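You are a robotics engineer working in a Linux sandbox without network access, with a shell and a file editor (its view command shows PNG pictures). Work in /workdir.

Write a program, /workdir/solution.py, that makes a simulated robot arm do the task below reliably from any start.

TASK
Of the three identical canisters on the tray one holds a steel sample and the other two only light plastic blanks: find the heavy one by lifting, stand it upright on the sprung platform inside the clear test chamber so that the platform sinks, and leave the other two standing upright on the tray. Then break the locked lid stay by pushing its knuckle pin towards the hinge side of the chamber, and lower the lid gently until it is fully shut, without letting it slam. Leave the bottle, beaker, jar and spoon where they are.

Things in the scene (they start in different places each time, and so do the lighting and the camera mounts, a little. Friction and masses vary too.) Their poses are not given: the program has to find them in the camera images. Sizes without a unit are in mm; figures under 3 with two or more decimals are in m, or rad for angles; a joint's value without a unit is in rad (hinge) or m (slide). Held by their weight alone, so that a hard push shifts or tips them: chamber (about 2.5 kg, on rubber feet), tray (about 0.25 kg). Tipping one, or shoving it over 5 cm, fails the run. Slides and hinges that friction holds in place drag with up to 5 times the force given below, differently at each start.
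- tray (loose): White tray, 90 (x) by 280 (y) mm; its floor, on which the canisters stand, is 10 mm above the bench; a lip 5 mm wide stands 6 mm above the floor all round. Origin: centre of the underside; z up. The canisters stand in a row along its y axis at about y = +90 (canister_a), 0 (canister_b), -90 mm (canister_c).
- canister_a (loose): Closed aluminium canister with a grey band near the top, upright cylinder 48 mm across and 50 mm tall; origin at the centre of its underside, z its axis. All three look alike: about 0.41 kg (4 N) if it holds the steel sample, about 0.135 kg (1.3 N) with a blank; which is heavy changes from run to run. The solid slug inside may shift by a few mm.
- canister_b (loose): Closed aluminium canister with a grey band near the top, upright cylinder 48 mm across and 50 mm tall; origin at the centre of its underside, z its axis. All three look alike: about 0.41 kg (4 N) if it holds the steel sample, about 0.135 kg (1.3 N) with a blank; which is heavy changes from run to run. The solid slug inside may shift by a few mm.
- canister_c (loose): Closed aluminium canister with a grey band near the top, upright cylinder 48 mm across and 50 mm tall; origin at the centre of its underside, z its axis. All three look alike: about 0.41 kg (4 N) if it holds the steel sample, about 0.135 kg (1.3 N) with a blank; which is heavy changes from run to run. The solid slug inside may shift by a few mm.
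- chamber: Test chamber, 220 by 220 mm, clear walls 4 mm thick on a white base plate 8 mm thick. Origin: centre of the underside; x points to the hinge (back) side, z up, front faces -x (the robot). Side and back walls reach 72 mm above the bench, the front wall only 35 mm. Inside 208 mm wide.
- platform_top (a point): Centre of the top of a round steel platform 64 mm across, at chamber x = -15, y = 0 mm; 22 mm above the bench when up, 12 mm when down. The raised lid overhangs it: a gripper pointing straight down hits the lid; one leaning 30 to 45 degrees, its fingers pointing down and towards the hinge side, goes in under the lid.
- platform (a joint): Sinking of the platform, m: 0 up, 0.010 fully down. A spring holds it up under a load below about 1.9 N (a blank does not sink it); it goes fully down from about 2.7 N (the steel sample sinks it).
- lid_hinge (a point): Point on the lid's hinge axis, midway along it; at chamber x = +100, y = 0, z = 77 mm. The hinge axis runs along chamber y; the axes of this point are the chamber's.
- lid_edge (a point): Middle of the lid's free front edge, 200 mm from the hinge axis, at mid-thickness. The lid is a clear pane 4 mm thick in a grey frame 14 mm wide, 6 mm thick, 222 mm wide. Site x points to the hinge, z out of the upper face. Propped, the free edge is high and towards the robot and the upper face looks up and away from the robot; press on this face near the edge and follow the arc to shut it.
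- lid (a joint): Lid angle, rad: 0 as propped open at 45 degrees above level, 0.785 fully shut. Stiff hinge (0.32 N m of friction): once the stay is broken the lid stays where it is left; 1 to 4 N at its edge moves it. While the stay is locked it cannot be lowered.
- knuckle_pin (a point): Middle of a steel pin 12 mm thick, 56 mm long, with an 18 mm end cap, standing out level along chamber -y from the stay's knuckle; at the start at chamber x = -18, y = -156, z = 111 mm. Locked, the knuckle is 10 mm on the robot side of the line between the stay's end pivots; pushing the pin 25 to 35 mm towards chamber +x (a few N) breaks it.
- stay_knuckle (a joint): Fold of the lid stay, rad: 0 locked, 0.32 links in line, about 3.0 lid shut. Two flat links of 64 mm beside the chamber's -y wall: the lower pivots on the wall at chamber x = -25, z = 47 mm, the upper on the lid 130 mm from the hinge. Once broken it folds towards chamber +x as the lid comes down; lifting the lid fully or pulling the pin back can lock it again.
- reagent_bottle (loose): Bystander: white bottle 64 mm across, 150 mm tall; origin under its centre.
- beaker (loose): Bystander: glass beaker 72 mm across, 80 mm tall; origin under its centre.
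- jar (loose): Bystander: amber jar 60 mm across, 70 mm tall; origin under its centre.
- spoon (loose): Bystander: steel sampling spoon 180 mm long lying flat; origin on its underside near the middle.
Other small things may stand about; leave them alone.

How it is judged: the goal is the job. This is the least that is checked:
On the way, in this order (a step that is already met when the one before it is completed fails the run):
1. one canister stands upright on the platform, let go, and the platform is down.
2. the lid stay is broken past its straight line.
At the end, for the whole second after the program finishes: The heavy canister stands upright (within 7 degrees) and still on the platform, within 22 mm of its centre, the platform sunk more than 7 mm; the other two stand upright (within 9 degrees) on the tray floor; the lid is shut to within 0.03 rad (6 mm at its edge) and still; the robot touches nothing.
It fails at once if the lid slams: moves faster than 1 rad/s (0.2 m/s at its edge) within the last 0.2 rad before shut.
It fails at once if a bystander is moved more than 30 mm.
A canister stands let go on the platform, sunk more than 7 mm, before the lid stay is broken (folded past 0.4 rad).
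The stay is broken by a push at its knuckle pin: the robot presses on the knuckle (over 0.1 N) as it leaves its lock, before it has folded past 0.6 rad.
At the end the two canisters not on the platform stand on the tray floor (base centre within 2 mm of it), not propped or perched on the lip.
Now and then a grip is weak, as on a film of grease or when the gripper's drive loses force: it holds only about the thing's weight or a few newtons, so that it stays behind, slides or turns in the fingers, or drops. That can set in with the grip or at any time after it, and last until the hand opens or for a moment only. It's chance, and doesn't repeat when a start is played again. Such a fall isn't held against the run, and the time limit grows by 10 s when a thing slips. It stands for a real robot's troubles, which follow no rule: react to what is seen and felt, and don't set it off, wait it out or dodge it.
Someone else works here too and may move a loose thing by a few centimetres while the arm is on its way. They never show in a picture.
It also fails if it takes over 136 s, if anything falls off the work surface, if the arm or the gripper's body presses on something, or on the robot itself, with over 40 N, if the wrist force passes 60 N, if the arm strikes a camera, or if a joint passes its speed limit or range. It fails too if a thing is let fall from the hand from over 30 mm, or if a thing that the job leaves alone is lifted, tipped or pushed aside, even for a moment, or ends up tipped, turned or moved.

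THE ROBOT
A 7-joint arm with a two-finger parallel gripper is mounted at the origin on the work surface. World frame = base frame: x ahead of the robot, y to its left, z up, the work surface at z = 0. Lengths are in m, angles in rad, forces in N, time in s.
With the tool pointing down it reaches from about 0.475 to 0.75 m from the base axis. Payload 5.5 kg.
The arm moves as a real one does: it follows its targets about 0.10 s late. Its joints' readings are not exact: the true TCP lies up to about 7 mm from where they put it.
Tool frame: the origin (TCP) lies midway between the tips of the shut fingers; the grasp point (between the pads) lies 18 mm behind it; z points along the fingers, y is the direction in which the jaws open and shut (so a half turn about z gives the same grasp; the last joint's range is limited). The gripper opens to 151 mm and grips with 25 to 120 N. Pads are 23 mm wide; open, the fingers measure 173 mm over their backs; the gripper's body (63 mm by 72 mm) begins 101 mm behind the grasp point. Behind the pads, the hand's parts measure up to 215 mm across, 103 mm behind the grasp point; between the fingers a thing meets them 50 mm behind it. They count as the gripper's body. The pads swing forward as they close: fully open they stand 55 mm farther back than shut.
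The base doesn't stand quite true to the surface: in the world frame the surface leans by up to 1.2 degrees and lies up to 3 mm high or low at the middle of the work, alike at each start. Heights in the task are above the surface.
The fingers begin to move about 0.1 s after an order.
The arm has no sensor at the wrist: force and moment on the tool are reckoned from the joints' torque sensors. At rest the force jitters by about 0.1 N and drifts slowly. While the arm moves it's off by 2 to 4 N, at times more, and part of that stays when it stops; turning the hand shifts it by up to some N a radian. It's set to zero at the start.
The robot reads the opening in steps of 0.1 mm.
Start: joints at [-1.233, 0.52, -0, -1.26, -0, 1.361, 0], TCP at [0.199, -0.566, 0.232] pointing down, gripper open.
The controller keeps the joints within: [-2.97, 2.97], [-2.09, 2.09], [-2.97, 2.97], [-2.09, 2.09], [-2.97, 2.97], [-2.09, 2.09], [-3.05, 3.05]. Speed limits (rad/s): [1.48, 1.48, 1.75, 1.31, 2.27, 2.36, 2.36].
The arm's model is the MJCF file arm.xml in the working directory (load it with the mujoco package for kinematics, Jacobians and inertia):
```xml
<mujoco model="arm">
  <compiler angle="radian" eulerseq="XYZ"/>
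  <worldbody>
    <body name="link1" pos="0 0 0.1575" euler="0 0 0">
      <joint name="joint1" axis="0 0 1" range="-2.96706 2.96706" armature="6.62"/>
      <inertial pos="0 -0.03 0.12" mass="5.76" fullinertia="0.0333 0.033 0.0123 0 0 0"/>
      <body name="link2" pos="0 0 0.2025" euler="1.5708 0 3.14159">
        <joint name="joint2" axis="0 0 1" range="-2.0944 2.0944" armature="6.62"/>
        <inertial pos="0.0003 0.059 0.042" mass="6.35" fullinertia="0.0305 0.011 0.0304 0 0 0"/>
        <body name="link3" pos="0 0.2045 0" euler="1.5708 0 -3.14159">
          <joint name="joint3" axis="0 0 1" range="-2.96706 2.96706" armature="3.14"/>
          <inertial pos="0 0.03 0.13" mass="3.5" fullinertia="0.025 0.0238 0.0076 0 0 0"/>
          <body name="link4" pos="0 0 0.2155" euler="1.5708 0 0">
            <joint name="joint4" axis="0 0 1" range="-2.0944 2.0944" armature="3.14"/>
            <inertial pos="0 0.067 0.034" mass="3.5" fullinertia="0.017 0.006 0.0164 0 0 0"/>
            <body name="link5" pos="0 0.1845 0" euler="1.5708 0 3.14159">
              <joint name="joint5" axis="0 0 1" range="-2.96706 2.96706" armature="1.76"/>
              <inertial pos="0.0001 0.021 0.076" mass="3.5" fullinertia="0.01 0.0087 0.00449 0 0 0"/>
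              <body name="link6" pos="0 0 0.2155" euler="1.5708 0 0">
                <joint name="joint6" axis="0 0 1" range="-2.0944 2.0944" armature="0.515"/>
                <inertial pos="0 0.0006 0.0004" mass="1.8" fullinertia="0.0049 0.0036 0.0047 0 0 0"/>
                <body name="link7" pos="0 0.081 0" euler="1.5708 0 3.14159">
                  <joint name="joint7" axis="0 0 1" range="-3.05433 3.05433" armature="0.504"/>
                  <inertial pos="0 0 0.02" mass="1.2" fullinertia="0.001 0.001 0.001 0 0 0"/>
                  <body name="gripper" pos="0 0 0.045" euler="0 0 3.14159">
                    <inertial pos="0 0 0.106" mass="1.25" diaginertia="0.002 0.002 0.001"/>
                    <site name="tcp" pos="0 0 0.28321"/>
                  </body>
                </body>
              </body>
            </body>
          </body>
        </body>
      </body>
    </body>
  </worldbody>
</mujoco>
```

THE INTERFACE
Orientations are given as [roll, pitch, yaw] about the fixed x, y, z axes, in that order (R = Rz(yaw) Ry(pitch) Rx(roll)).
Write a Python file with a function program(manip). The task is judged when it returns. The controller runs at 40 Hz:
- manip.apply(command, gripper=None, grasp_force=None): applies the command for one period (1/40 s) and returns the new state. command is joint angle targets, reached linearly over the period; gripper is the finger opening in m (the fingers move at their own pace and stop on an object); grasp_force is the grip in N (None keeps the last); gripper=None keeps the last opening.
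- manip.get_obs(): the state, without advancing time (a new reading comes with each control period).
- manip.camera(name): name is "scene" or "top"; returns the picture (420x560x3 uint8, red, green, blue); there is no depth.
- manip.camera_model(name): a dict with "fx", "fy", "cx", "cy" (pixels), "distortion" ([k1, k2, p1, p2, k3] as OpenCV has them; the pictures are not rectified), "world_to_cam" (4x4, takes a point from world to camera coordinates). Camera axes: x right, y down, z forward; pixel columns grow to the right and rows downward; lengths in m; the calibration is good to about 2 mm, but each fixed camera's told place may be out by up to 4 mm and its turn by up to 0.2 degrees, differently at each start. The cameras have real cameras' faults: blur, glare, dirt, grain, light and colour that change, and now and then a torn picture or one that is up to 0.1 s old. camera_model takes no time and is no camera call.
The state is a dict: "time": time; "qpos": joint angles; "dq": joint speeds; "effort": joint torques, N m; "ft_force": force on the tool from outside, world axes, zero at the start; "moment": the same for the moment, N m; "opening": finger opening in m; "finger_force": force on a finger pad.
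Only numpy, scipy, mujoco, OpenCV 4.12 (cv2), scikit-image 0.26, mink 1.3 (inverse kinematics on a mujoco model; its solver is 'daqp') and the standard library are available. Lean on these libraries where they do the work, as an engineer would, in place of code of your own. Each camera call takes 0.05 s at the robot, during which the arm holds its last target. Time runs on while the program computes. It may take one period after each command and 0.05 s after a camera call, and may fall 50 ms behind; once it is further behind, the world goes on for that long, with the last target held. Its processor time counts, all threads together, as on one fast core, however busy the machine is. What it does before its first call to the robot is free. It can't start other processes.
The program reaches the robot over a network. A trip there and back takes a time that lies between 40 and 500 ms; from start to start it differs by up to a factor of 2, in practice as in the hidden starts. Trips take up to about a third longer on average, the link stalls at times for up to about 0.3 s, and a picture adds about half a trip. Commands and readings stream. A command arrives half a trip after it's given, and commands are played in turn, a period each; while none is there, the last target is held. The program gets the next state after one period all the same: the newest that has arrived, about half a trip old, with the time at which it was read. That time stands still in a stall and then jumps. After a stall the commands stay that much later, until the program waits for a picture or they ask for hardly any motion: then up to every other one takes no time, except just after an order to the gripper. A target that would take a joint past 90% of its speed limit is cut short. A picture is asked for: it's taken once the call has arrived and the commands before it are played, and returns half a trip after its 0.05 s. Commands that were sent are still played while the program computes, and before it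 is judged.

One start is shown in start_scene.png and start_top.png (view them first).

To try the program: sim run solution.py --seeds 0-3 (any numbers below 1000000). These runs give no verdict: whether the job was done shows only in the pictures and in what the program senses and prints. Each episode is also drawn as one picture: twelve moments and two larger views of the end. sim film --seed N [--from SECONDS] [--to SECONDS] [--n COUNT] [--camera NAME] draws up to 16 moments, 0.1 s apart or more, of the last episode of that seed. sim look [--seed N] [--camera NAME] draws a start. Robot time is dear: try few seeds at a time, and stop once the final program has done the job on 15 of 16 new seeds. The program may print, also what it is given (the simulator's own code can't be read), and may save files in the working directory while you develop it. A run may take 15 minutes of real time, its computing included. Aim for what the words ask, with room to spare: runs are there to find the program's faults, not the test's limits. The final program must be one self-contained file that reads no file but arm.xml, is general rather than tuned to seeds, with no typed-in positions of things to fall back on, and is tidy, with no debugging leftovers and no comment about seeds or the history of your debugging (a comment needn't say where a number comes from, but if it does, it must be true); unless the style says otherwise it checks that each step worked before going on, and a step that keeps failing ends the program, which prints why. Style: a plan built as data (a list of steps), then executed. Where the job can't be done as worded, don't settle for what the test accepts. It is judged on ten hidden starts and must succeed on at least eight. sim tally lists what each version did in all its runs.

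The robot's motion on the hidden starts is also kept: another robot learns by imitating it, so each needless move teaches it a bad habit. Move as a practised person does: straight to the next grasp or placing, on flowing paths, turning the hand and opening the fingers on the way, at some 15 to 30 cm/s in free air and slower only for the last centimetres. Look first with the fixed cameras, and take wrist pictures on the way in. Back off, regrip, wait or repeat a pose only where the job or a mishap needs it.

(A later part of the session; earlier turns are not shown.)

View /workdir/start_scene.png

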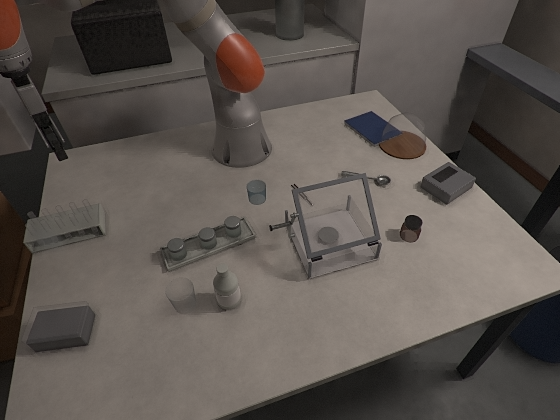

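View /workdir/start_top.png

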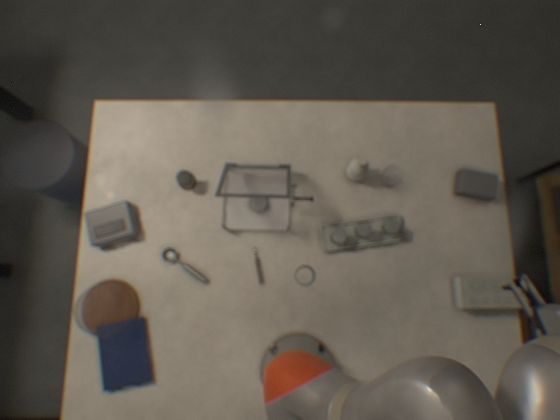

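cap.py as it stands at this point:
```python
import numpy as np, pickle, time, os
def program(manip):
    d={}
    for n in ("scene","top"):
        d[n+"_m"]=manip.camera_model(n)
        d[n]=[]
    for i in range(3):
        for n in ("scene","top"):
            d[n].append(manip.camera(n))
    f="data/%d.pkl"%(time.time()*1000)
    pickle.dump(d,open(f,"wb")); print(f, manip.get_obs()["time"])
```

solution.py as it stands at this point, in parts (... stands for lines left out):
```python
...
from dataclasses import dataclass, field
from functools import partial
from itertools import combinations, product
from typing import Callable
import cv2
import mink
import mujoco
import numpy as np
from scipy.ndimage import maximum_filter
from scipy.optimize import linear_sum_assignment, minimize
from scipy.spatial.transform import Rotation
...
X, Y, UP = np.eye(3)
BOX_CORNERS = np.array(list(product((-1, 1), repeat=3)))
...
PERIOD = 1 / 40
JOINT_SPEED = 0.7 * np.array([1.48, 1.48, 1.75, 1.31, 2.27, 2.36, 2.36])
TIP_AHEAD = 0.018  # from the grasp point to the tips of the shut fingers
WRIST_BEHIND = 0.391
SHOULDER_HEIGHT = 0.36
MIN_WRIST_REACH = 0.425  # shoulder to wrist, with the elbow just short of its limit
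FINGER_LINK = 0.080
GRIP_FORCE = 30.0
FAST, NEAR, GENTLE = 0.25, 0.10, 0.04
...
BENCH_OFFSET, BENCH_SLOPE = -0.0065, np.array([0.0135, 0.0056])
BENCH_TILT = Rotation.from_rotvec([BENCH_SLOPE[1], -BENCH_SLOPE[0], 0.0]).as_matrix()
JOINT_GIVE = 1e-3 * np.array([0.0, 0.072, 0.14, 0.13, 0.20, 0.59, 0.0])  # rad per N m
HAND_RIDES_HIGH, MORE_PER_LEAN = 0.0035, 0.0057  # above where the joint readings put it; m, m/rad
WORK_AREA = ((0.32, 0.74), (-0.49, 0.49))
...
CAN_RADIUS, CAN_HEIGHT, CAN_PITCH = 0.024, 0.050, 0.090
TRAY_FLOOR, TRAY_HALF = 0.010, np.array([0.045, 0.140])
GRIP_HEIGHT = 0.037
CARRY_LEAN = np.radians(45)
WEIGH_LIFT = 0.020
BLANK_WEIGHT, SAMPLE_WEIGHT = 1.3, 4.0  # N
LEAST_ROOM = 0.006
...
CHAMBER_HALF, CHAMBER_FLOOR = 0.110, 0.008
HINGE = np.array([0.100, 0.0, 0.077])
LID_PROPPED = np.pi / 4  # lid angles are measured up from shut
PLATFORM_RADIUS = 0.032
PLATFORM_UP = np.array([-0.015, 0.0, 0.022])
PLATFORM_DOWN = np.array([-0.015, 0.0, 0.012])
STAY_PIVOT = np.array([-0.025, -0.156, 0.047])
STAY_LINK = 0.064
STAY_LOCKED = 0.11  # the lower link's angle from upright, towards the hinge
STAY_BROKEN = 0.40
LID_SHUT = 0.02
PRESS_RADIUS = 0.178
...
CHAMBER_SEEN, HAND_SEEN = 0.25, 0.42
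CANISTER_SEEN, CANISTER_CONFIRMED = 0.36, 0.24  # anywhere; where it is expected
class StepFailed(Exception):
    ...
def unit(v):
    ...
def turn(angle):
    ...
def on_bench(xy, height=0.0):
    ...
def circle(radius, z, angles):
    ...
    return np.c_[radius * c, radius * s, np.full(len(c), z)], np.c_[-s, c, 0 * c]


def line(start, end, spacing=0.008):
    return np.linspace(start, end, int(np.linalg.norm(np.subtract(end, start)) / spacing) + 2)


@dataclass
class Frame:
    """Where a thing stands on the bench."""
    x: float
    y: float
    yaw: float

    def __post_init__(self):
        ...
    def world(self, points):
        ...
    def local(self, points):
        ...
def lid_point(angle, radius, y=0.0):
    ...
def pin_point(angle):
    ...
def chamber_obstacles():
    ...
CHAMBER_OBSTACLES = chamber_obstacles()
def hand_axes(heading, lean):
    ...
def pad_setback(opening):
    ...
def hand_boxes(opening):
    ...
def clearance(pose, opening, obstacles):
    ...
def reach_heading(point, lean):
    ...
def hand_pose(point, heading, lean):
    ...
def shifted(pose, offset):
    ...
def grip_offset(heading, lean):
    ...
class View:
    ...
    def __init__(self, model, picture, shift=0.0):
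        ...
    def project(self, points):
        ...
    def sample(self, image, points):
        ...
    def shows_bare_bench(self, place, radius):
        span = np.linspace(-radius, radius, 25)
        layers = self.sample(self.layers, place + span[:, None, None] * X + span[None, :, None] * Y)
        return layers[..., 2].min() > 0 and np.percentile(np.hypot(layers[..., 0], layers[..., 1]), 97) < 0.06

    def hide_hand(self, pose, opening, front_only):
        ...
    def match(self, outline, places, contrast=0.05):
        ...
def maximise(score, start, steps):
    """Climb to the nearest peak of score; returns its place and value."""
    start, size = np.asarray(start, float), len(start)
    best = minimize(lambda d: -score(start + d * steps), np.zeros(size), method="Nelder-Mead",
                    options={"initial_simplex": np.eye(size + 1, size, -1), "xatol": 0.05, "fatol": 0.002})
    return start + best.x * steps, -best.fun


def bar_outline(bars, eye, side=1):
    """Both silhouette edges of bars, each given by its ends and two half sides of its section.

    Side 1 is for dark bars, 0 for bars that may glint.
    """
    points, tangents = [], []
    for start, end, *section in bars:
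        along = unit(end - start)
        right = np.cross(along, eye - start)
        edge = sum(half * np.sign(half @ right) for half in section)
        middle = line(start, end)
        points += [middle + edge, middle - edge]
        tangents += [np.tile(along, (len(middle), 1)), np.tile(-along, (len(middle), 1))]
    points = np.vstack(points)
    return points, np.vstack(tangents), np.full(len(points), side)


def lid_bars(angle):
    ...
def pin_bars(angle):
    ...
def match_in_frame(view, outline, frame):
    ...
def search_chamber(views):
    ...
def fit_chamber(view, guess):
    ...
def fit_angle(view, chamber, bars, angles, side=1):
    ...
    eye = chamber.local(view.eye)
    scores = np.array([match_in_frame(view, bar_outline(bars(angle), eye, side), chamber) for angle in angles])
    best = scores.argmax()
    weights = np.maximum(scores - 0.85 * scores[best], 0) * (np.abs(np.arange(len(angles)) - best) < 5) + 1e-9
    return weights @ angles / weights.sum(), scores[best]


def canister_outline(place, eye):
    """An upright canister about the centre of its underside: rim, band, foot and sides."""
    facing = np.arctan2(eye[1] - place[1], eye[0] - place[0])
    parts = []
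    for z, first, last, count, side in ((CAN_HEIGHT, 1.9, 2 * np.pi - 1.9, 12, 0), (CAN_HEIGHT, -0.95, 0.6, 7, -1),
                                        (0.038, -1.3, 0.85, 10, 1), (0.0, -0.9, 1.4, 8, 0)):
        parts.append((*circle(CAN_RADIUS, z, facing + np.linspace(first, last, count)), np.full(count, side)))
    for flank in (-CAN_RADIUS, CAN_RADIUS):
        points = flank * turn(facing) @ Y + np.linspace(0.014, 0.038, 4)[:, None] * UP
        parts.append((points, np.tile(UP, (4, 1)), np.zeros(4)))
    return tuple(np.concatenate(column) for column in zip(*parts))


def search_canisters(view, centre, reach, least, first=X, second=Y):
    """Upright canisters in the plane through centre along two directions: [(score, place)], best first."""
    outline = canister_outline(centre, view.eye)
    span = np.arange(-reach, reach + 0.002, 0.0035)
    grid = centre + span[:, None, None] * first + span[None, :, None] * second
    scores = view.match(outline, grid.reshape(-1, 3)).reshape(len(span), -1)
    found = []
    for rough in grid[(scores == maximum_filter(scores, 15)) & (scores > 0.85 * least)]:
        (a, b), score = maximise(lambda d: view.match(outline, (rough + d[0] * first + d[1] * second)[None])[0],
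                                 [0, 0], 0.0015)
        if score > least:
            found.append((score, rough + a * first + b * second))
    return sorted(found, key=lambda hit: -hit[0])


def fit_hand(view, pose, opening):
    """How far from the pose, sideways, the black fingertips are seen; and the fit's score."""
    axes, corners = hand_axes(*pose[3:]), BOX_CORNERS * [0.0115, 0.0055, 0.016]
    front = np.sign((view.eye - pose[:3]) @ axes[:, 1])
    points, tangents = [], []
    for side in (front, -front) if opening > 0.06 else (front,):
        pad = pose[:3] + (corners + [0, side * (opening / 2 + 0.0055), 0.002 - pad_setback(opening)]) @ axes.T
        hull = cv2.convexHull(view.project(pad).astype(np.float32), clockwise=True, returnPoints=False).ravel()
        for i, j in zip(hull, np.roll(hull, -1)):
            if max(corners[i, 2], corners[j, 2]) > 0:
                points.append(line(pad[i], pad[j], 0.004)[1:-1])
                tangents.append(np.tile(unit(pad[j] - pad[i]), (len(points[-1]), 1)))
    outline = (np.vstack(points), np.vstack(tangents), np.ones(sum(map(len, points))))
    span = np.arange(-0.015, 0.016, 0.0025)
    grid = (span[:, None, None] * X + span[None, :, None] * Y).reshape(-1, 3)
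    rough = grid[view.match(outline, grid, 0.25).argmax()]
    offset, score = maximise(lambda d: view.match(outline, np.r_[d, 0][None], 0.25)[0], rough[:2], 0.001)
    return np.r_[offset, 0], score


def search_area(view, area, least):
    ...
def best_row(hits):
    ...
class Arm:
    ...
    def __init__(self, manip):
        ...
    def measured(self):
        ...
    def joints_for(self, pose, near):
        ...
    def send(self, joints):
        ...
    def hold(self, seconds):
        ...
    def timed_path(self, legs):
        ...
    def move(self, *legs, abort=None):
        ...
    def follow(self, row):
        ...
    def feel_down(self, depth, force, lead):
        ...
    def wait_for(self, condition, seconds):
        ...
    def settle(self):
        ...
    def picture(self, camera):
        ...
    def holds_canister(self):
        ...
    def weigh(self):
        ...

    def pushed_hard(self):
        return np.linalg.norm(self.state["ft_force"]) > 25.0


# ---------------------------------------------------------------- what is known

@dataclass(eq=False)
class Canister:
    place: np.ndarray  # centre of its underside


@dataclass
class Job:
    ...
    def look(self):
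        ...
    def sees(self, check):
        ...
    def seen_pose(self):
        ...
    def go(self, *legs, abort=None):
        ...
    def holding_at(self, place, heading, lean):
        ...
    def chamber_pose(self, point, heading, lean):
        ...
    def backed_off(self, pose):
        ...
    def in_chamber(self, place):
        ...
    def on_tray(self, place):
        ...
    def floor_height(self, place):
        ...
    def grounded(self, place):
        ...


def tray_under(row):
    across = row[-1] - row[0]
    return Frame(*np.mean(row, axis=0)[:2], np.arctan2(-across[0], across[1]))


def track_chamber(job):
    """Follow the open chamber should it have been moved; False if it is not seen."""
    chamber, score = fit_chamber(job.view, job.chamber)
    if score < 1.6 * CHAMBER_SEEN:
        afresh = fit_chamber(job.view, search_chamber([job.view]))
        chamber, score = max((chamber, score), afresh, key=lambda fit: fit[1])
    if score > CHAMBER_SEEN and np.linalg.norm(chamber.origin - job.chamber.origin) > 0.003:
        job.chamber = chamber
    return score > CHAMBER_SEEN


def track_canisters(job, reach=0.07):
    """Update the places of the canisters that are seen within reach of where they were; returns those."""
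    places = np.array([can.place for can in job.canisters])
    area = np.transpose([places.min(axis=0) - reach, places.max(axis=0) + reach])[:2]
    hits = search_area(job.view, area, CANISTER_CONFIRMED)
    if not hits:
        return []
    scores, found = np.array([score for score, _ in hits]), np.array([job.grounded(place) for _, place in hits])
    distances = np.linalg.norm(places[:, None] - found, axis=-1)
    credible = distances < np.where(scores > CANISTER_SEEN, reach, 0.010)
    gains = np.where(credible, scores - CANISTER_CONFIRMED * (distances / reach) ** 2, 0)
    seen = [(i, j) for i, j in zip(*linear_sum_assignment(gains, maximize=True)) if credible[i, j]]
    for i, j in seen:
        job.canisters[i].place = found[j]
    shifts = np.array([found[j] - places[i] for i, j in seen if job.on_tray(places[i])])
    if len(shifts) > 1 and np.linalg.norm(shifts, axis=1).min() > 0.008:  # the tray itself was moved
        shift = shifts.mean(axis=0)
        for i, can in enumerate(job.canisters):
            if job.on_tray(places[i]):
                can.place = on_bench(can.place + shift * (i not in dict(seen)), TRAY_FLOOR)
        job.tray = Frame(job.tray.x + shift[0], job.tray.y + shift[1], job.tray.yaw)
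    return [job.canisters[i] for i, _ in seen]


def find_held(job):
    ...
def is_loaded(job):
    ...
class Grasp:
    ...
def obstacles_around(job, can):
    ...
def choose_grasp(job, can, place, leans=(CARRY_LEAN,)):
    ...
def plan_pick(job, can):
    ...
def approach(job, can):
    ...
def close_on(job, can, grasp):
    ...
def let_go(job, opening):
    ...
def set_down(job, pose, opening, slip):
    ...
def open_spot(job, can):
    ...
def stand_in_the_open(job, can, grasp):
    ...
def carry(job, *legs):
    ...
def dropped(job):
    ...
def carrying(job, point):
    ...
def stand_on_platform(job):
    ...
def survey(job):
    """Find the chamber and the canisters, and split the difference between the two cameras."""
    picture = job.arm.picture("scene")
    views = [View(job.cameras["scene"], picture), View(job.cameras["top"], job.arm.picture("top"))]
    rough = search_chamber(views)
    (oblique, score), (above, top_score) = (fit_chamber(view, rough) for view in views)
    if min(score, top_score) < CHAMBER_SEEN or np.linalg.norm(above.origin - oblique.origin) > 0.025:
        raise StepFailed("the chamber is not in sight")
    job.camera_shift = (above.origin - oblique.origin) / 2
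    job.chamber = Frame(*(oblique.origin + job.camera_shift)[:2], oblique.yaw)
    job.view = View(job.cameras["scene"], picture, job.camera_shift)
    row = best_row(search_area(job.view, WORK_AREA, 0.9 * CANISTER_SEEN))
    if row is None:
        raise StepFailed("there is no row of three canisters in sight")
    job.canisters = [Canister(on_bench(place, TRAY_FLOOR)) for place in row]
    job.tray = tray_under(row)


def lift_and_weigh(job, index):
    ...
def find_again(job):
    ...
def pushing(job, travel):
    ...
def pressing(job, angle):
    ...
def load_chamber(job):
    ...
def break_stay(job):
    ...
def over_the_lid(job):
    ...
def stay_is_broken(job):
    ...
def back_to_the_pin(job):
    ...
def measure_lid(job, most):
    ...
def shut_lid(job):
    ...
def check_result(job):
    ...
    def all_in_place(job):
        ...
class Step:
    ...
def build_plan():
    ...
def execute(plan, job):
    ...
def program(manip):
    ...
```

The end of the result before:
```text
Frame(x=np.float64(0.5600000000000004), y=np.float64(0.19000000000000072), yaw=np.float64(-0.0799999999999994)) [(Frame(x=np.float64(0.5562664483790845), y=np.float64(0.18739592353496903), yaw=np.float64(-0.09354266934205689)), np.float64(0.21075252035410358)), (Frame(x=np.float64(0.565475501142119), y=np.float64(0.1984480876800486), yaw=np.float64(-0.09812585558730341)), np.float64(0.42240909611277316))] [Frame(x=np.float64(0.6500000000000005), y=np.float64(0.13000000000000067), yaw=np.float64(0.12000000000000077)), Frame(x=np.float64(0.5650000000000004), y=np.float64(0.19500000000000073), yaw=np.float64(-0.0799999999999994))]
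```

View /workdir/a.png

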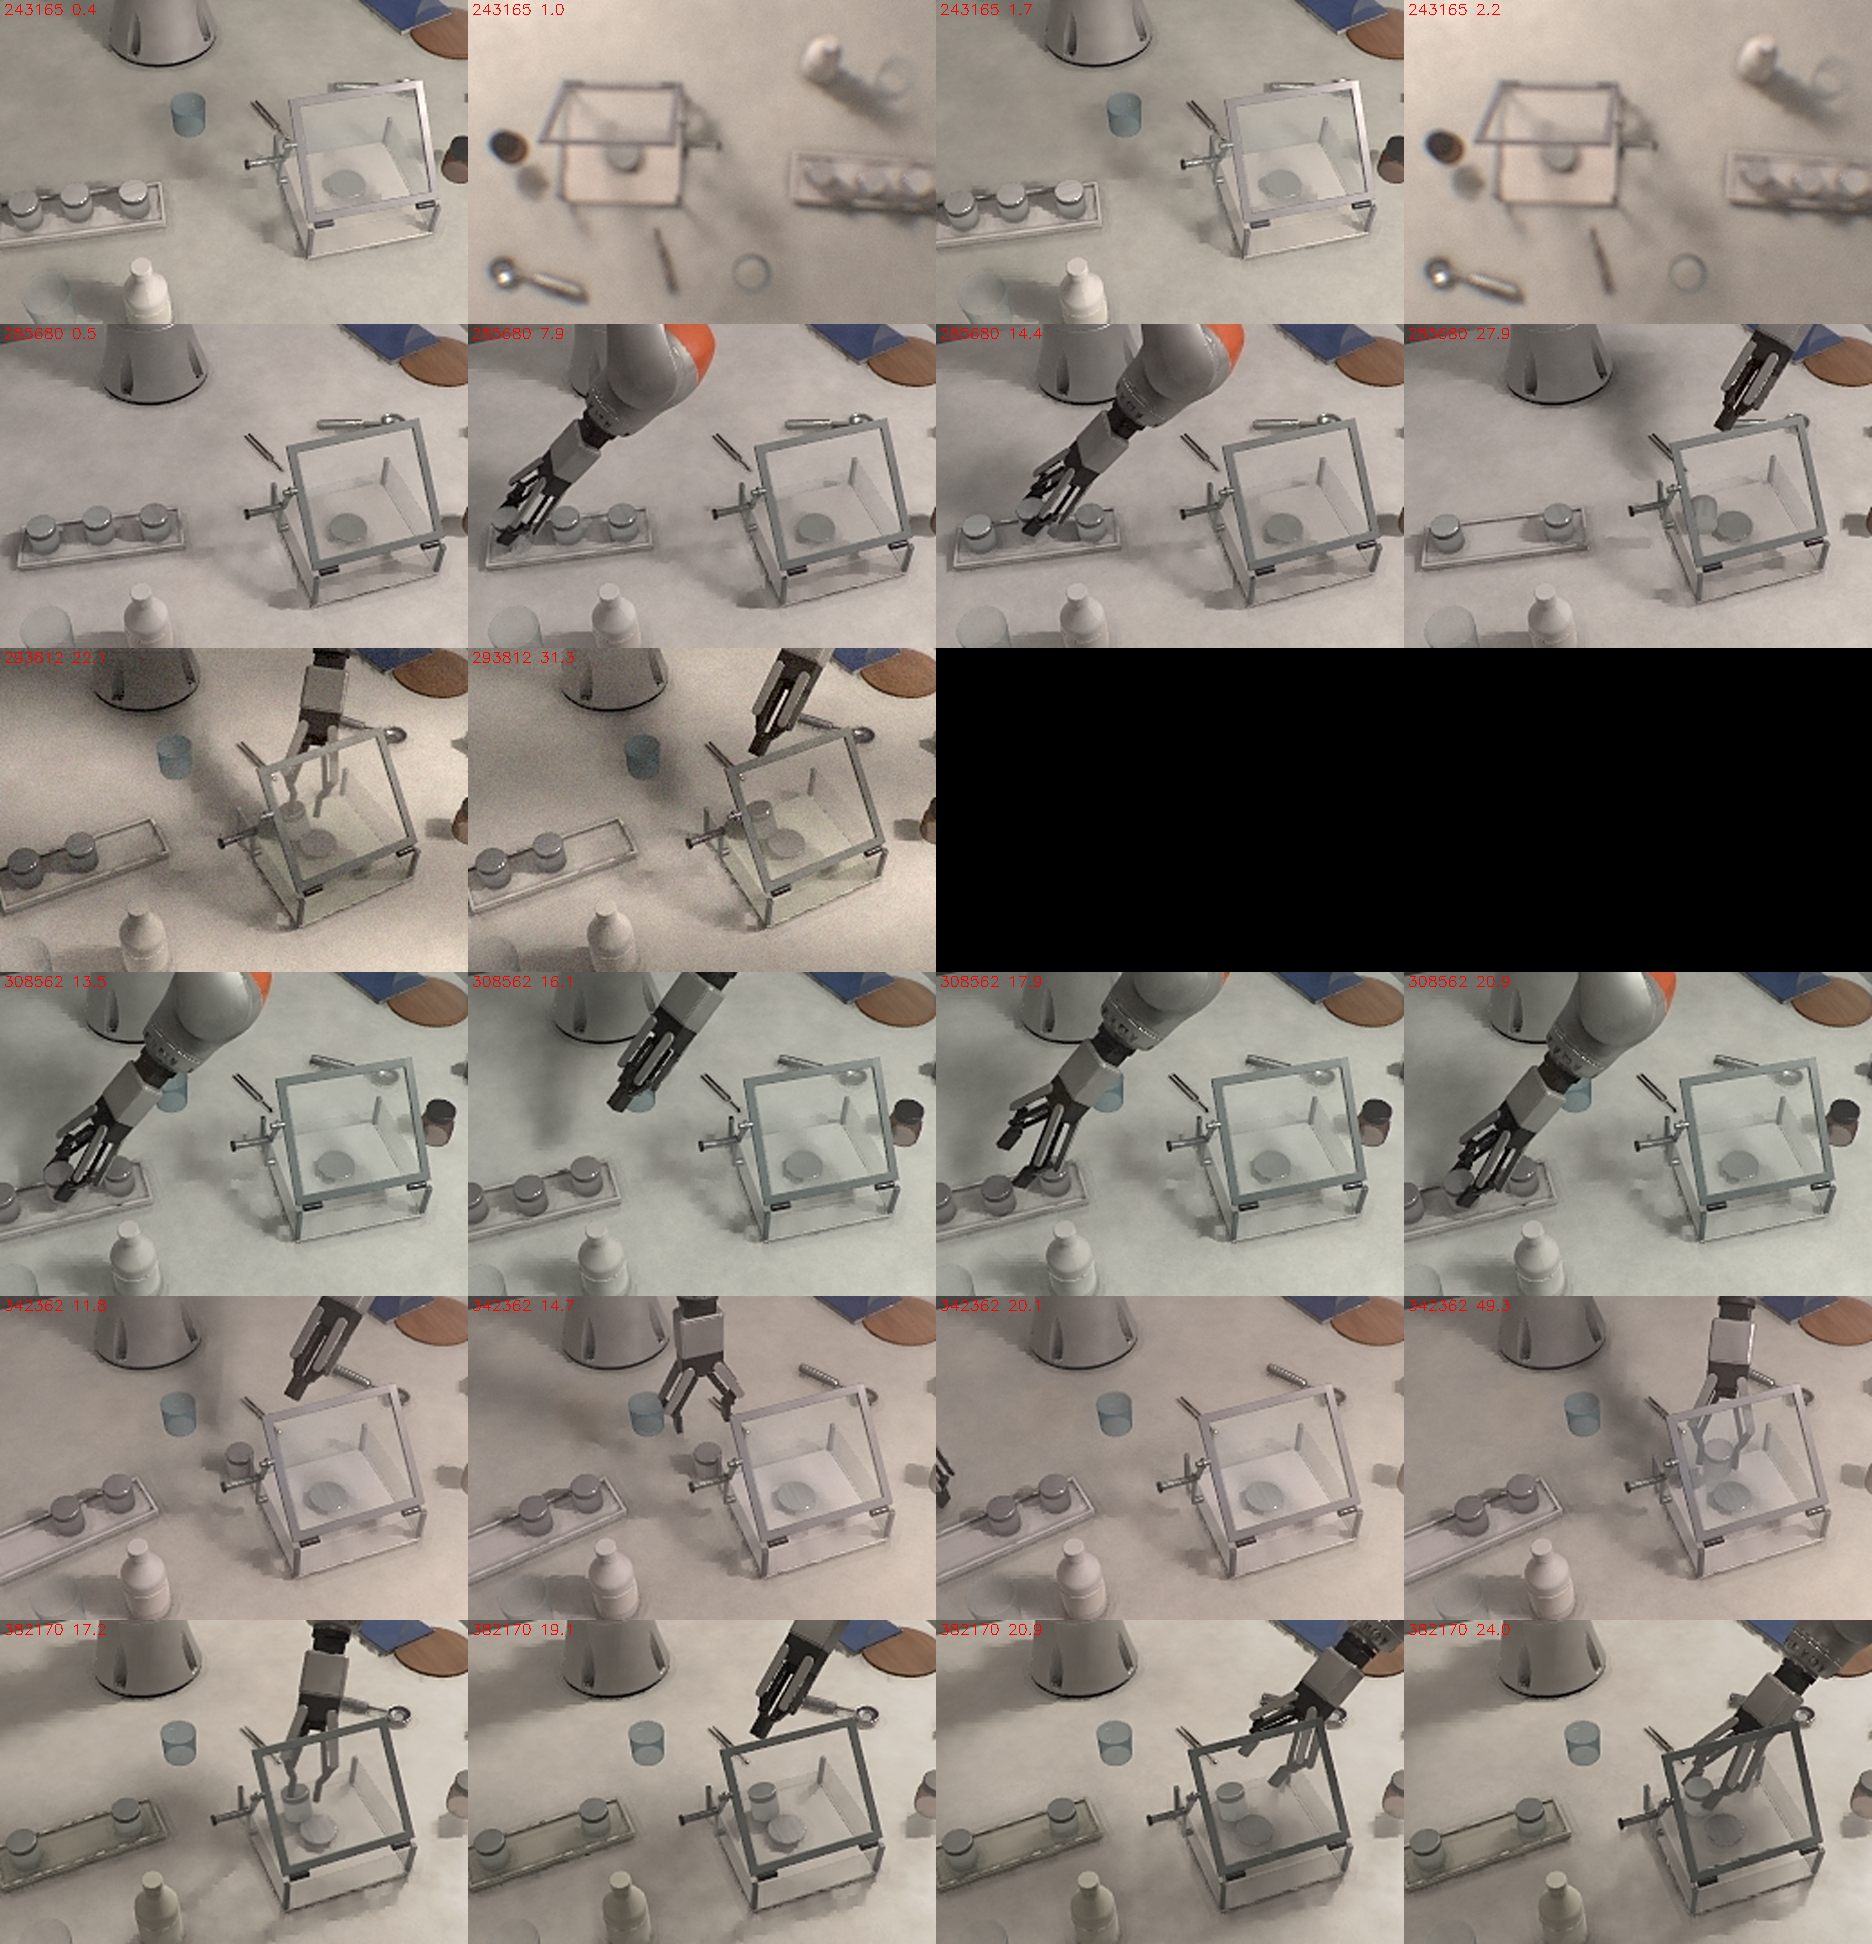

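```bash
cd /workdir; sed -i 's/range(3)/range(1)/' cap.py; sim run cap.py --seeds 100-139 | grep -c data/; mkdir -p old2; cp log/* old2/
python - <<'E'
import pickle,glob,cv2,numpy as np
for f in glob.glob("/workdir/log/*.pkl"):
    L,pics,cm=pickle.load(open(f,"rb")); pickle.dump(dict(scene=[pics[0][3]],top=[pics[1][3]],scene_m=cm["scene"],top_m=cm["top"]),open("/workdir/data/"+f.split("/")[-1],"wb"))
fs=sorted(glob.glob("/workdir/data/*.pkl"))[12:]
ims=[]
for f in fs:
    d=pickle.load(open(f,"rb")); a=d["scene"][0]; ims.append(np.clip(a[160:300,130:420]*(200/np.percentile(a,95)),0,255).astype(np.uint8))
ims+=[ims[0]*0]*(-len(ims)%6); cv2.imwrite("/workdir/a.png",np.vstack([np.hstack(ims[i:i+6]) for i in range(0,len(ims),6)])[...,::-1])
E
```

View /workdir/a.png

```text
40
```

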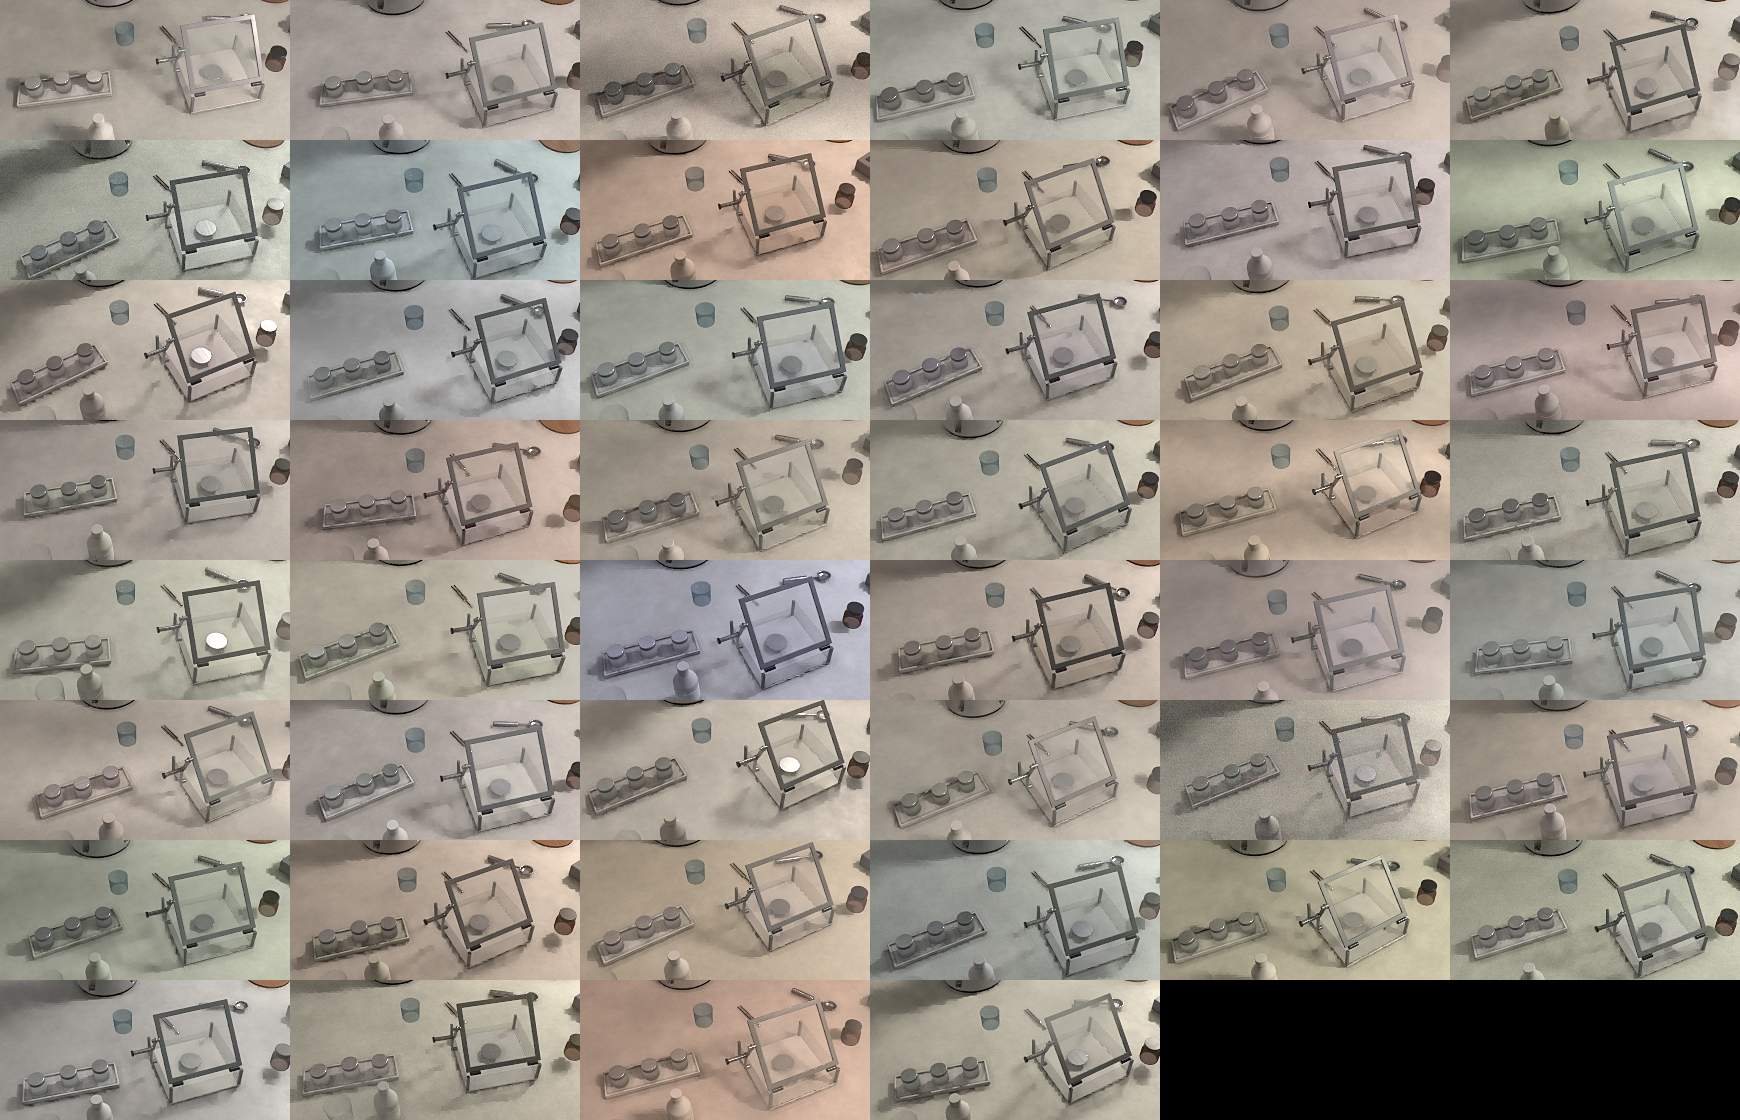

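```bash
cd /workdir; cat > t10.py <<'E'
from solution import *; import glob,pickle
np.set_printoptions(precision=4,suppress=True,linewidth=200); G=[]
for f in sorted(glob.glob("data/*.pkl")):
    d=pickle.load(open(f,"rb")); vs=[View(d[n+"_m"],d[n][0]) for n in ("scene","top")]; c,s=fit_chamber(vs[0],search_chamber(vs))
    if s>.65: G.append((vs[0],c))
def sc(b,side=1): return np.mean([match_in_frame(v,bar_outline(b,c.local(v.eye),side),c) for v,c in G])
for sx,sy in product((-1,1),repeat=2):
    print(sx,sy,maximise(lambda p:sc([(np.array([sx*p[0],sy*p[0],.016]),np.array([sx*p[0],sy*p[0],.066]),p[1]*X,p[1]*Y)]),[.106,.004],.002))
for sy in(-1,1):
    print(maximise(lambda p:sc([(np.array([p[0],sy*p[1]-.012,.077]),np.array([p[0],sy*p[1]+.012,.077]),p[2]*X,p[2]*UP)]),[.103,.085,.004],np.array([.002,.005,.001])))
E
python t10.py
```

```text
-1 -1 (array([0.1069, 0.0036]), np.float64(0.7023185095165385))
-1 1 (array([0.106, 0.004]), np.float64(0.7092285868699273))
1 -1 (array([0.1073, 0.0031]), np.float64(0.7628481619694105))
1 1 (array([0.1064, 0.0033]), np.float64(0.7727409899757934))
(array([0.1026, 0.0885, 0.0032]), np.float64(0.7158489043680583))
(array([0.1026, 0.0848, 0.0027]), np.float64(0.7332257430883206))
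```

```bash
cd /workdir; python - <<'E'
s=open("solution.py").read()
def rep(a,b):
    global s
    assert a in s,a
    s=s.replace(a,b)
a=s.index("def bar_outline("); b=s.index("def canister_outline")
s=s[:a]+'''def joined(outlines):
    return tuple(np.concatenate(column) for column in zip(*outlines))


def bar_outline(bars, eye):
    """Both silhouette edges of bars: (start, end, half side, other half side, whether it is always dark)."""
    edges = []
    for start, end, *section, dark in bars:
        along = unit(end - start)
        right = np.cross(along, eye - start)
        edge = sum(half * np.sign(half @ right) for half in section)
        middle = line(start, end, 0.006 if dark else 0.012)
        edges += [(middle + sign * edge, np.tile(sign * along, (len(middle), 1)), np.full(len(middle), int(dark)))
                  for sign in (1, -1)]
    return joined(edges)


def lid_bars(angle):
    along, normal = unit(lid_point(angle, 1.0) - HINGE), np.array([np.sin(angle), 0.0, np.cos(angle)])
    return ([(lid_point(angle, r, -0.09), lid_point(angle, r, 0.09), 0.007 * along, 0.003 * normal, False)
             for r in (0.012, 0.193)] +
            [(lid_point(angle, 0.025, y), lid_point(angle, 0.18, y), 0.007 * Y, 0.003 * normal, False)
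             for y in (-0.104, 0.104)])


def pin_bars(angle):
    return [(pin_point(angle) - 0.024 * Y, pin_point(angle) + 0.020 * Y, 0.0045 * X, 0.0045 * UP, False)]


def body_bars():
    """The chamber's corner posts and hinge barrels."""
    return ([(np.array([x, y, 0.016]), np.array([x, y, 0.066]), 0.0035 * X, 0.0035 * Y, True)
             for x, y in product((-0.1065, 0.1065), repeat=2)] +
            [(HINGE + [0.003, y - 0.012, 0], HINGE + [0.003, y + 0.012, 0], 0.003 * X, 0.003 * UP, True)
             for y in (-0.086, 0.086)])


def match_in_frame(view, outline, frame, shifts=np.zeros((1, 3))):
    points, tangents, sides = outline
    return view.match((points @ frame.axes.T, tangents @ frame.axes.T, sides), frame.origin + shifts)


def search_chamber(views):
    """Roughly find the open chamber anywhere in the work area by its thin dark parts."""
    cell, border = 0.005, 34
    xs, ys = (np.arange(low - border * cell, high + border * cell, cell) for low, high in WORK_AREA)
    grid = np.dstack(np.meshgrid(xs, ys, indexing="ij"))
    ridges = []
    for view in views:
        dark = np.minimum(cv2.morphologyEx(view.grey, cv2.MORPH_BLACKHAT, np.ones((11, 11))), 0.3)
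        ridges.append(cv2.GaussianBlur(dark, (0, 0), 1) - cv2.GaussianBlur(dark, (0, 0), 5))
    points = np.vstack([line(start, end, 0.028) for start, end, *_ in lid_bars(LID_PROPPED) + body_bars()]).round(4)
    levels = {z: sum(view.sample(ridge, on_bench(grid, z)) for view, ridge in zip(views, ridges))
              for z in set(points[:, 2])}
    found = []
    for yaw in np.arange(-0.8, 0.8, 0.04):
        cells = np.rint((points @ turn(yaw).T)[:, :2] / cell).astype(int) + border
        votes = sum(levels[z][i:i + len(xs) - 2 * border, j:j + len(ys) - 2 * border]
                    for (i, j), z in zip(cells, points[:, 2]))
        i, j = np.unravel_index(votes.argmax(), votes.shape)
        found.append((votes[i, j], xs[i + border], ys[j + border], yaw))
    return Frame(*max(found)[1:])


def fit_chamber(view, guess, reach, lid_angle=LID_PROPPED):
    """The chamber's frame within reach of a guess, and its score."""
    outline = bar_outline(lid_bars(lid_angle) + body_bars(), guess.local(view.eye))
    shifts = square_grid(reach, 0.004).reshape(-1, 3)
    x, y, _ = guess.origin + shifts[match_in_frame(view, outline, guess, shifts).argmax()]
    best, score = maximise(lambda p: match_in_frame(view, outline, Frame(*p))[0],
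                           [x, y, guess.yaw], np.array([0.002, 0.002, 0.03]))
    return Frame(*best), score


def fit_angle(view, chamber, bars, angles):
    """The angle at which a hinged part of the chamber, bars(angle), fits the picture best, and its score."""
    eye = chamber.local(view.eye)
    scores = np.array([match_in_frame(view, bar_outline(bars(angle), eye), chamber)[0] for angle in angles])
    best = scores.argmax()
    weights = (np.maximum(scores - 0.85 * scores[best], 0) + 1e-9) * (np.abs(np.arange(len(angles)) - best) < 5)
    return weights @ angles / weights.sum(), scores[best]


'''+s[b:]
rep("    return tuple(np.concatenate(column) for column in zip(*parts))","    return joined(parts)")
rep('''@dataclass
class Frame:''','''def square_grid(reach, spacing, first=X, second=Y):
    """Offsets that cover a square in the plane of two directions."""
    span = spacing * np.arange(-round(reach / spacing), round(reach / spacing) + 1)
    return span[:, None, None] * first + span[None, :, None] * second


@dataclass
class Frame:''')
rep('''        span = np.linspace(-radius, radius, 25)
        layers = self.sample(self.layers, place + span[:, None, None] * X + span[None, :, None] * Y)''','''        layers = self.sample(self.layers, place + square_grid(radius, 0.003))''')
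rep('''    span = np.arange(-reach, reach + 0.002, 0.0035)
    grid = centre + span[:, None, None] * first + span[None, :, None] * second
    scores = view.match(outline, grid.reshape(-1, 3)).reshape(len(span), -1)''','''    grid = centre + square_grid(reach, 0.0035, first, second)
    scores = view.match(outline, grid.reshape(-1, 3)).reshape(grid.shape[:2])''')
rep('''    span = np.arange(-0.015, 0.016, 0.0025)
    grid = (span[:, None, None] * X + span[None, :, None] * Y).reshape(-1, 3)''','''    grid = square_grid(0.015, 0.0025).reshape(-1, 3)''')
a=s.index("def track_chamber"); b=s.index("def track_canisters")
s=s[:a]+'''def track_chamber(job):
    """Follow the chamber should it have been moved; False if it is not seen."""
    fits = [fit_chamber(job.view, job.chamber, 0.052, job.lid_angle)]
    if fits[0][1] < 1.3 * CHAMBER_SEEN:
        fits += [fit_chamber(job.view, Frame(job.chamber.x, job.chamber.y, job.chamber.yaw + twist), 0.052,
                             job.lid_angle) for twist in (-0.16, -0.08, 0.08, 0.16)]
    chamber, score = max(fits, key=lambda fit: fit[1])
    if score > CHAMBER_SEEN and np.linalg.norm(chamber.origin - job.chamber.origin) > 0.004:
        job.chamber = chamber
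    return score > CHAMBER_SEEN


'''+s[b:]
rep("(fit_chamber(view, rough) for view in views)","(fit_chamber(view, rough, 0.016) for view in views)")
rep(", side=0)",")")
open("solution.py","w").write(s)
E
cat > t11.py <<'E'
from solution import *; import glob,pickle,time
np.set_printoptions(precision=3,suppress=True,linewidth=200); rng=np.random.default_rng(0); D=[]
for f in sorted(glob.glob("data/*.pkl")):
    d=pickle.load(open(f,"rb")); vs=[View(d[n+"_m"],d[n][0]) for n in ("scene","top")]; r=search_chamber(vs); (a,s1),(b,s2)=[fit_chamber(v,r,.016) for v in vs]
    e=[];t=time.process_time()
    for k in range(4):
        c,_=fit_chamber(vs[0],Frame(a.x+rng.uniform(-.04,.04),a.y+rng.uniform(-.04,.04),a.yaw+rng.uniform(-.015,.015)),.052); e.append(np.linalg.norm(c.origin-a.origin))
    t=(time.process_time()-t)/4
    wrong=fit_chamber(vs[0],Frame(a.x,a.y+.09,a.yaw),.052)[1]
    h=search_area(vs[0],WORK_AREA,.9*CANISTER_SEEN); row=best_row(h); sc=[s for s,p in h if any(p is q for q in row)] if row else None
    fp=[round(float(s),2) for s,p in search_area(vs[0],((.34,.62),(-.45,.25)),.24) if min(np.linalg.norm(p-q) for q in row)>.01]
    D.append(np.r_[(b.origin-a.origin)[:2]*1e3,b.yaw-a.yaw])
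    print(f[-10:-4],np.array([a.x,a.y,a.yaw,s1,s2,wrong]),D[-1],round(max(e)*1e3,1),round(t,2),np.array(sc),np.linalg.norm(np.diff(row,axis=0),axis=1),fp)
print(np.mean(D,0),np.std(D,0))
E
python t11.py
```

```text
502374 [ 0.583  0.144 -0.149  0.717  0.368  0.163] [10.54  -1.309  0.02 ] 1.2 0.03 [0.576 0.52  0.427] [0.087 0.1  ] [0.25]
503146 [0.581 0.196 0.128 0.629 0.354 0.126] [-6.348  6.494  0.022] 0.1 0.03 [0.498 0.497 0.457] [0.094 0.082] []
526842 [ 0.597  0.183 -0.065  0.681  0.412  0.133] [-0.901  2.301  0.015] 0.2 0.03 [0.567 0.545 0.513] [0.094 0.089] [0.29, 0.25]
527097 [ 0.603  0.162 -0.125  0.728  0.357  0.188] [ 1.495 -2.626  0.021] 0.3 0.03 [0.612 0.527 0.524] [0.089 0.088] [0.29, 0.26, 0.24]
527405 [0.555 0.138 0.025 0.734 0.454 0.145] [ 0.883 -2.467  0.024] 0.2 0.03 [0.613 0.55  0.512] [0.09  0.085] [0.27, 0.25, 0.24]
528955 [ 0.566  0.147 -0.122  0.7    0.437  0.186] [ 5.626 -4.273  0.022] 0.1 0.03 [0.64  0.504 0.484] [0.09  0.089] [0.27, 0.25, 0.25, 0.25]
542408 [ 0.586  0.194 -0.086  0.74   0.4    0.144] [ 0.016 -3.317  0.035] 0.2 0.03 [0.629 0.578 0.551] [0.087 0.089] [0.27]
542512 [ 0.583  0.148 -0.041  0.794  0.443  0.203] [-1.66  -0.342  0.023] 0.1 0.03 [0.63  0.622 0.573] [0.097 0.082] [0.29, 0.26, 0.25, 0.25]
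542574 [0.577 0.197 0.078 0.788 0.44  0.154] [-5.707 -0.088  0.028] 0.3 0.03 [0.619 0.567 0.558] [0.086 0.093] [0.27, 0.25]
549092 [0.599 0.146 0.083 0.661 0.457 0.154] [ 7.317 -1.843  0.002] 0.1 0.03 [0.582 0.53  0.431] [0.091 0.086] [0.25, 0.24]
555379 [ 0.555  0.157 -0.14   0.736  0.349  0.229] [-2.426  1.787  0.021] 0.2 0.03 [0.563 0.546 0.527] [0.087 0.094] [0.27, 0.25]
557030 [ 0.61   0.14  -0.109  0.767  0.438  0.199] [-1.547 -5.92   0.025] 0.2 0.03 [0.627 0.585 0.536] [0.091 0.092] [0.28]
243165 [ 0.57   0.192 -0.099  0.444  0.38   0.09 ] [-5.678  2.99   0.02 ] 0.9 0.03 [0.548 0.472 0.464] [0.083 0.096] []
285680 [ 0.602  0.188 -0.079  0.667  0.385  0.153] [1.64  1.734 0.016] 0.4 0.03 [0.56  0.532 0.526] [0.092 0.097] [0.28, 0.26, 0.25]
293812 [0.597 0.152 0.106 0.656 0.44  0.13 ] [-1.083  1.704  0.016] 0.4 0.03 [0.615 0.581 0.55 ] [0.09  0.089] [0.27, 0.27, 0.27, 0.25]
308562 [ 0.593  0.185 -0.142  0.637  0.444  0.131] [-3.211  2.954  0.025] 0.3 0.03 [0.654 0.632 0.605] [0.097 0.09 ] [0.24, 0.24]
342362 [ 0.587  0.157 -0.048  0.532  0.412  0.111] [-6.965 -6.879  0.014] 1.2 0.03 [0.564 0.516 0.513] [0.095 0.09 ] []
382170 [ 0.604  0.131 -0.043  0.775  0.454  0.2  ] [-7.575  5.263  0.017] 0.3 0.03 [0.631 0.603 0.544] [0.094 0.081] [0.26, 0.25]
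450245 [ 0.601  0.169 -0.144  0.766  0.415  0.234] [-1.927 -7.394  0.022] 0.1 0.03 [0.675 0.619 0.537] [0.092 0.087] [0.28, 0.28, 0.28, 0.25, 0.24]
450458 [0.608 0.15  0.024 0.745 0.407 0.175] [-1.164 -0.779  0.016] 0.9 0.03 [0.581 0.514 0.482] [0.087 0.092] [0.26]
450463 [ 0.556  0.168 -0.065  0.754  0.405  0.174] [7.607 2.811 0.026] 0.1 0.03 [0.687 0.59  0.572] [0.093 0.087] [0.25, 0.25, 0.24]
450489 [0.57  0.131 0.107 0.687 0.412 0.161] [-0.496 12.566  0.025] 0.1 0.03 [0.623 0.594 0.567] [0.098 0.085] [0.27, 0.25, 0.24]
457682 [ 0.604  0.174 -0.116  0.743  0.431  0.19 ] [-7.654  2.663  0.025] 0.2 0.03 [0.637 0.573 0.572] [0.096 0.09 ] [0.27]
458496 [ 0.606  0.122 -0.006  0.629  0.413  0.145] [ 1.586 -2.407  0.004] 0.1 0.03 [0.641 0.59  0.537] [0.088 0.09 ] []
458565 [0.594 0.155 0.067 0.771 0.423 0.205] [-5.108 -2.576  0.026] 0.2 0.03 [0.606 0.597 0.544] [0.088 0.098] [0.31, 0.27]
458601 [0.581 0.199 0.001 0.76  0.412 0.154] [12.214  6.036  0.015] 0.4 0.03 [0.657 0.55  0.528] [0.089 0.09 ] [0.28, 0.27]
464716 [ 0.598  0.171 -0.051  0.751  0.404  0.156] [ 2.787 -2.829  0.03 ] 0.4 0.03 [0.623 0.619 0.612] [0.09  0.095] [0.3, 0.27, 0.27, 0.25, 0.24]
466477 [0.558 0.134 0.043 0.769 0.485 0.17 ] [ 2.431 -6.207  0.004] 0.6 0.03 [0.63  0.607 0.576] [0.088 0.088] [0.27, 0.25, 0.24]
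466771 [ 0.612  0.159 -0.004  0.752  0.377  0.155] [-14.488   0.728   0.028] 0.2 0.03 [0.603 0.528 0.479] [0.086 0.089] []
466946 [ 0.582  0.191 -0.059  0.687  0.435  0.129] [-2.87  -9.862  0.023] 0.5 0.03 [0.597 0.58  0.556] [0.09  0.098] [0.25, 0.24, 0.24]
472234 [ 0.559  0.185 -0.147  0.758  0.41   0.231] [-0.421  6.51   0.014] 0.2 0.03 [0.622 0.576 0.554] [0.089 0.09 ] []
474256 [0.552 0.132 0.031 0.716 0.453 0.151] [ 5.679 -0.244  0.03 ] 0.9 0.03 [0.603 0.503 0.388] [0.083 0.096] [0.29, 0.27, 0.25]
475024 [0.589 0.137 0.065 0.638 0.465 0.13 ] [  1.01  -11.048   0.007] 0.1 0.03 [0.548 0.507 0.489] [0.092 0.089] [0.24, 0.24]
475090 [0.597 0.162 0.096 0.736 0.363 0.164] [-3.851  7.152  0.011] 0.1 0.03 [0.661 0.626 0.573] [0.084 0.093] [0.25]
479519 [0.561 0.189 0.134 0.547 0.371 0.108] [-4.685  2.777  0.01 ] 4.2 0.03 [0.652 0.58  0.502] [0.091 0.086] [0.26, 0.26, 0.26]
482774 [ 0.6    0.132 -0.048  0.774  0.477  0.187] [0.966 2.647 0.014] 0.7 0.03 [0.622 0.606 0.554] [0.094 0.086] [0.24]
483232 [ 0.605  0.176 -0.115  0.765  0.443  0.194] [3.25  7.733 0.017] 0.2 0.02 [0.58  0.573 0.54 ] [0.095 0.094] [0.26, 0.24, 0.24]
483256 [ 0.604  0.19  -0.087  0.722  0.336  0.137] [0.788 6.722 0.017] 0.4 0.03 [0.589 0.557 0.445] [0.088 0.095] [0.27, 0.26]
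487389 [0.602 0.122 0.042 0.765 0.456 0.15 ] [-0.873 -2.001  0.006] 0.3 0.03 [0.511 0.508 0.488] [0.092 0.095] [0.25, 0.25, 0.24]
490682 [0.587 0.147 0.018 0.793 0.48  0.197] [-3.476 -8.365  0.015] 0.1 0.02 [0.658 0.556 0.526] [0.092 0.086] [0.25, 0.25, 0.24]
490707 [ 0.588  0.126 -0.095  0.585  0.388  0.131] [2.273 2.528 0.023] 0.3 0.03 [0.559 0.516 0.496] [0.09  0.097] [0.24]
491232 [ 0.601  0.133 -0.094  0.715  0.398  0.197] [-7.057  0.106  0.016] 0.3 0.03 [0.546 0.536 0.509] [0.085 0.098] [0.24]
494303 [0.597 0.189 0.074 0.654 0.391 0.108] [ 7.785 -6.916  0.015] 0.1 0.03 [0.592 0.571 0.488] [0.086 0.092] [0.25, 0.25, 0.25, 0.25, 0.25]
498460 [ 0.601  0.156 -0.098  0.744  0.368  0.188] [-3.837  3.646  0.023] 0.5 0.03 [0.64  0.553 0.489] [0.098 0.084] [0.29, 0.25]
498524 [0.55  0.201 0.137 0.772 0.414 0.147] [ 2.306 -8.435  0.021] 0.4 0.03 [0.633 0.623 0.568] [0.087 0.087] [0.3, 0.28, 0.27, 0.27, 0.26]
498585 [0.547 0.138 0.119 0.559 0.427 0.1  ] [5.972 0.494 0.008] 0.2 0.03 [0.541 0.528 0.461] [0.09  0.087] []
502405 [ 0.589  0.161 -0.033  0.708  0.447  0.172] [ 0.131 -3.958  0.026] 0.3 0.03 [0.608 0.533 0.502] [0.097 0.087] [0.26]
505974 [ 0.573  0.127 -0.034  0.722  0.414  0.192] [5.138 1.951 0.034] 0.2 0.03 [0.627 0.557 0.534] [0.09  0.087] [0.25]
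505993 [ 0.591  0.17  -0.104  0.701  0.387  0.165] [-6.043 -4.563  0.033] 0.4 0.03 [0.591 0.584 0.522] [0.089 0.097] [0.28, 0.25, 0.24]
506061 [0.574 0.135 0.116 0.745 0.425 0.161] [-3.305  4.456  0.009] 0.2 0.03 [0.628 0.547 0.503] [0.093 0.086] [0.28, 0.27, 0.26, 0.25, 0.24]
510145 [0.558 0.183 0.112 0.675 0.419 0.159] [2.5   0.087 0.025] 0.4 0.03 [0.645 0.586 0.527] [0.099 0.084] [0.27, 0.26, 0.26]
513393 [0.613 0.162 0.018 0.77  0.431 0.178] [ 0.7   -2.691  0.042] 0.3 0.03 [0.615 0.532 0.504] [0.093 0.091] []
513827 [0.578 0.145 0.143 0.571 0.447 0.096] [ 1.602 -7.478  0.011] 0.3 0.03 [0.56  0.475 0.457] [0.094 0.088] [0.31]
514023 [0.606 0.16  0.082 0.74  0.413 0.166] [ 0.94  -3.859  0.023] 0.2 0.03 [0.655 0.597 0.59 ] [0.088 0.091] [0.28, 0.28, 0.25]
519856 [ 0.561  0.124 -0.047  0.772  0.485  0.218] [-0.702  5.168  0.019] 0.2 0.03 [0.647 0.584 0.481] [0.092 0.094] [0.27, 0.25, 0.25, 0.24, 0.24, 0.24]
523896 [ 0.574  0.168 -0.132  0.762  0.435  0.213] [ 6.052 -3.911  0.031] 0.3 0.03 [0.537 0.525 0.509] [0.091 0.088] [0.27, 0.26, 0.26]
524225 [0.598 0.138 0.036 0.58  0.46  0.127] [0.105 6.055 0.009] 0.2 0.03 [0.572 0.554 0.532] [0.093 0.09 ] [0.25]
524439 [0.581 0.182 0.13  0.724 0.454 0.155] [ 4.241 -0.643  0.019] 0.1 0.03 [0.684 0.666 0.585] [0.086 0.092] [0.28, 0.26, 0.25, 0.25, 0.25]
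[-0.094 -0.296  0.02 ] [4.865 4.937 0.008]
```

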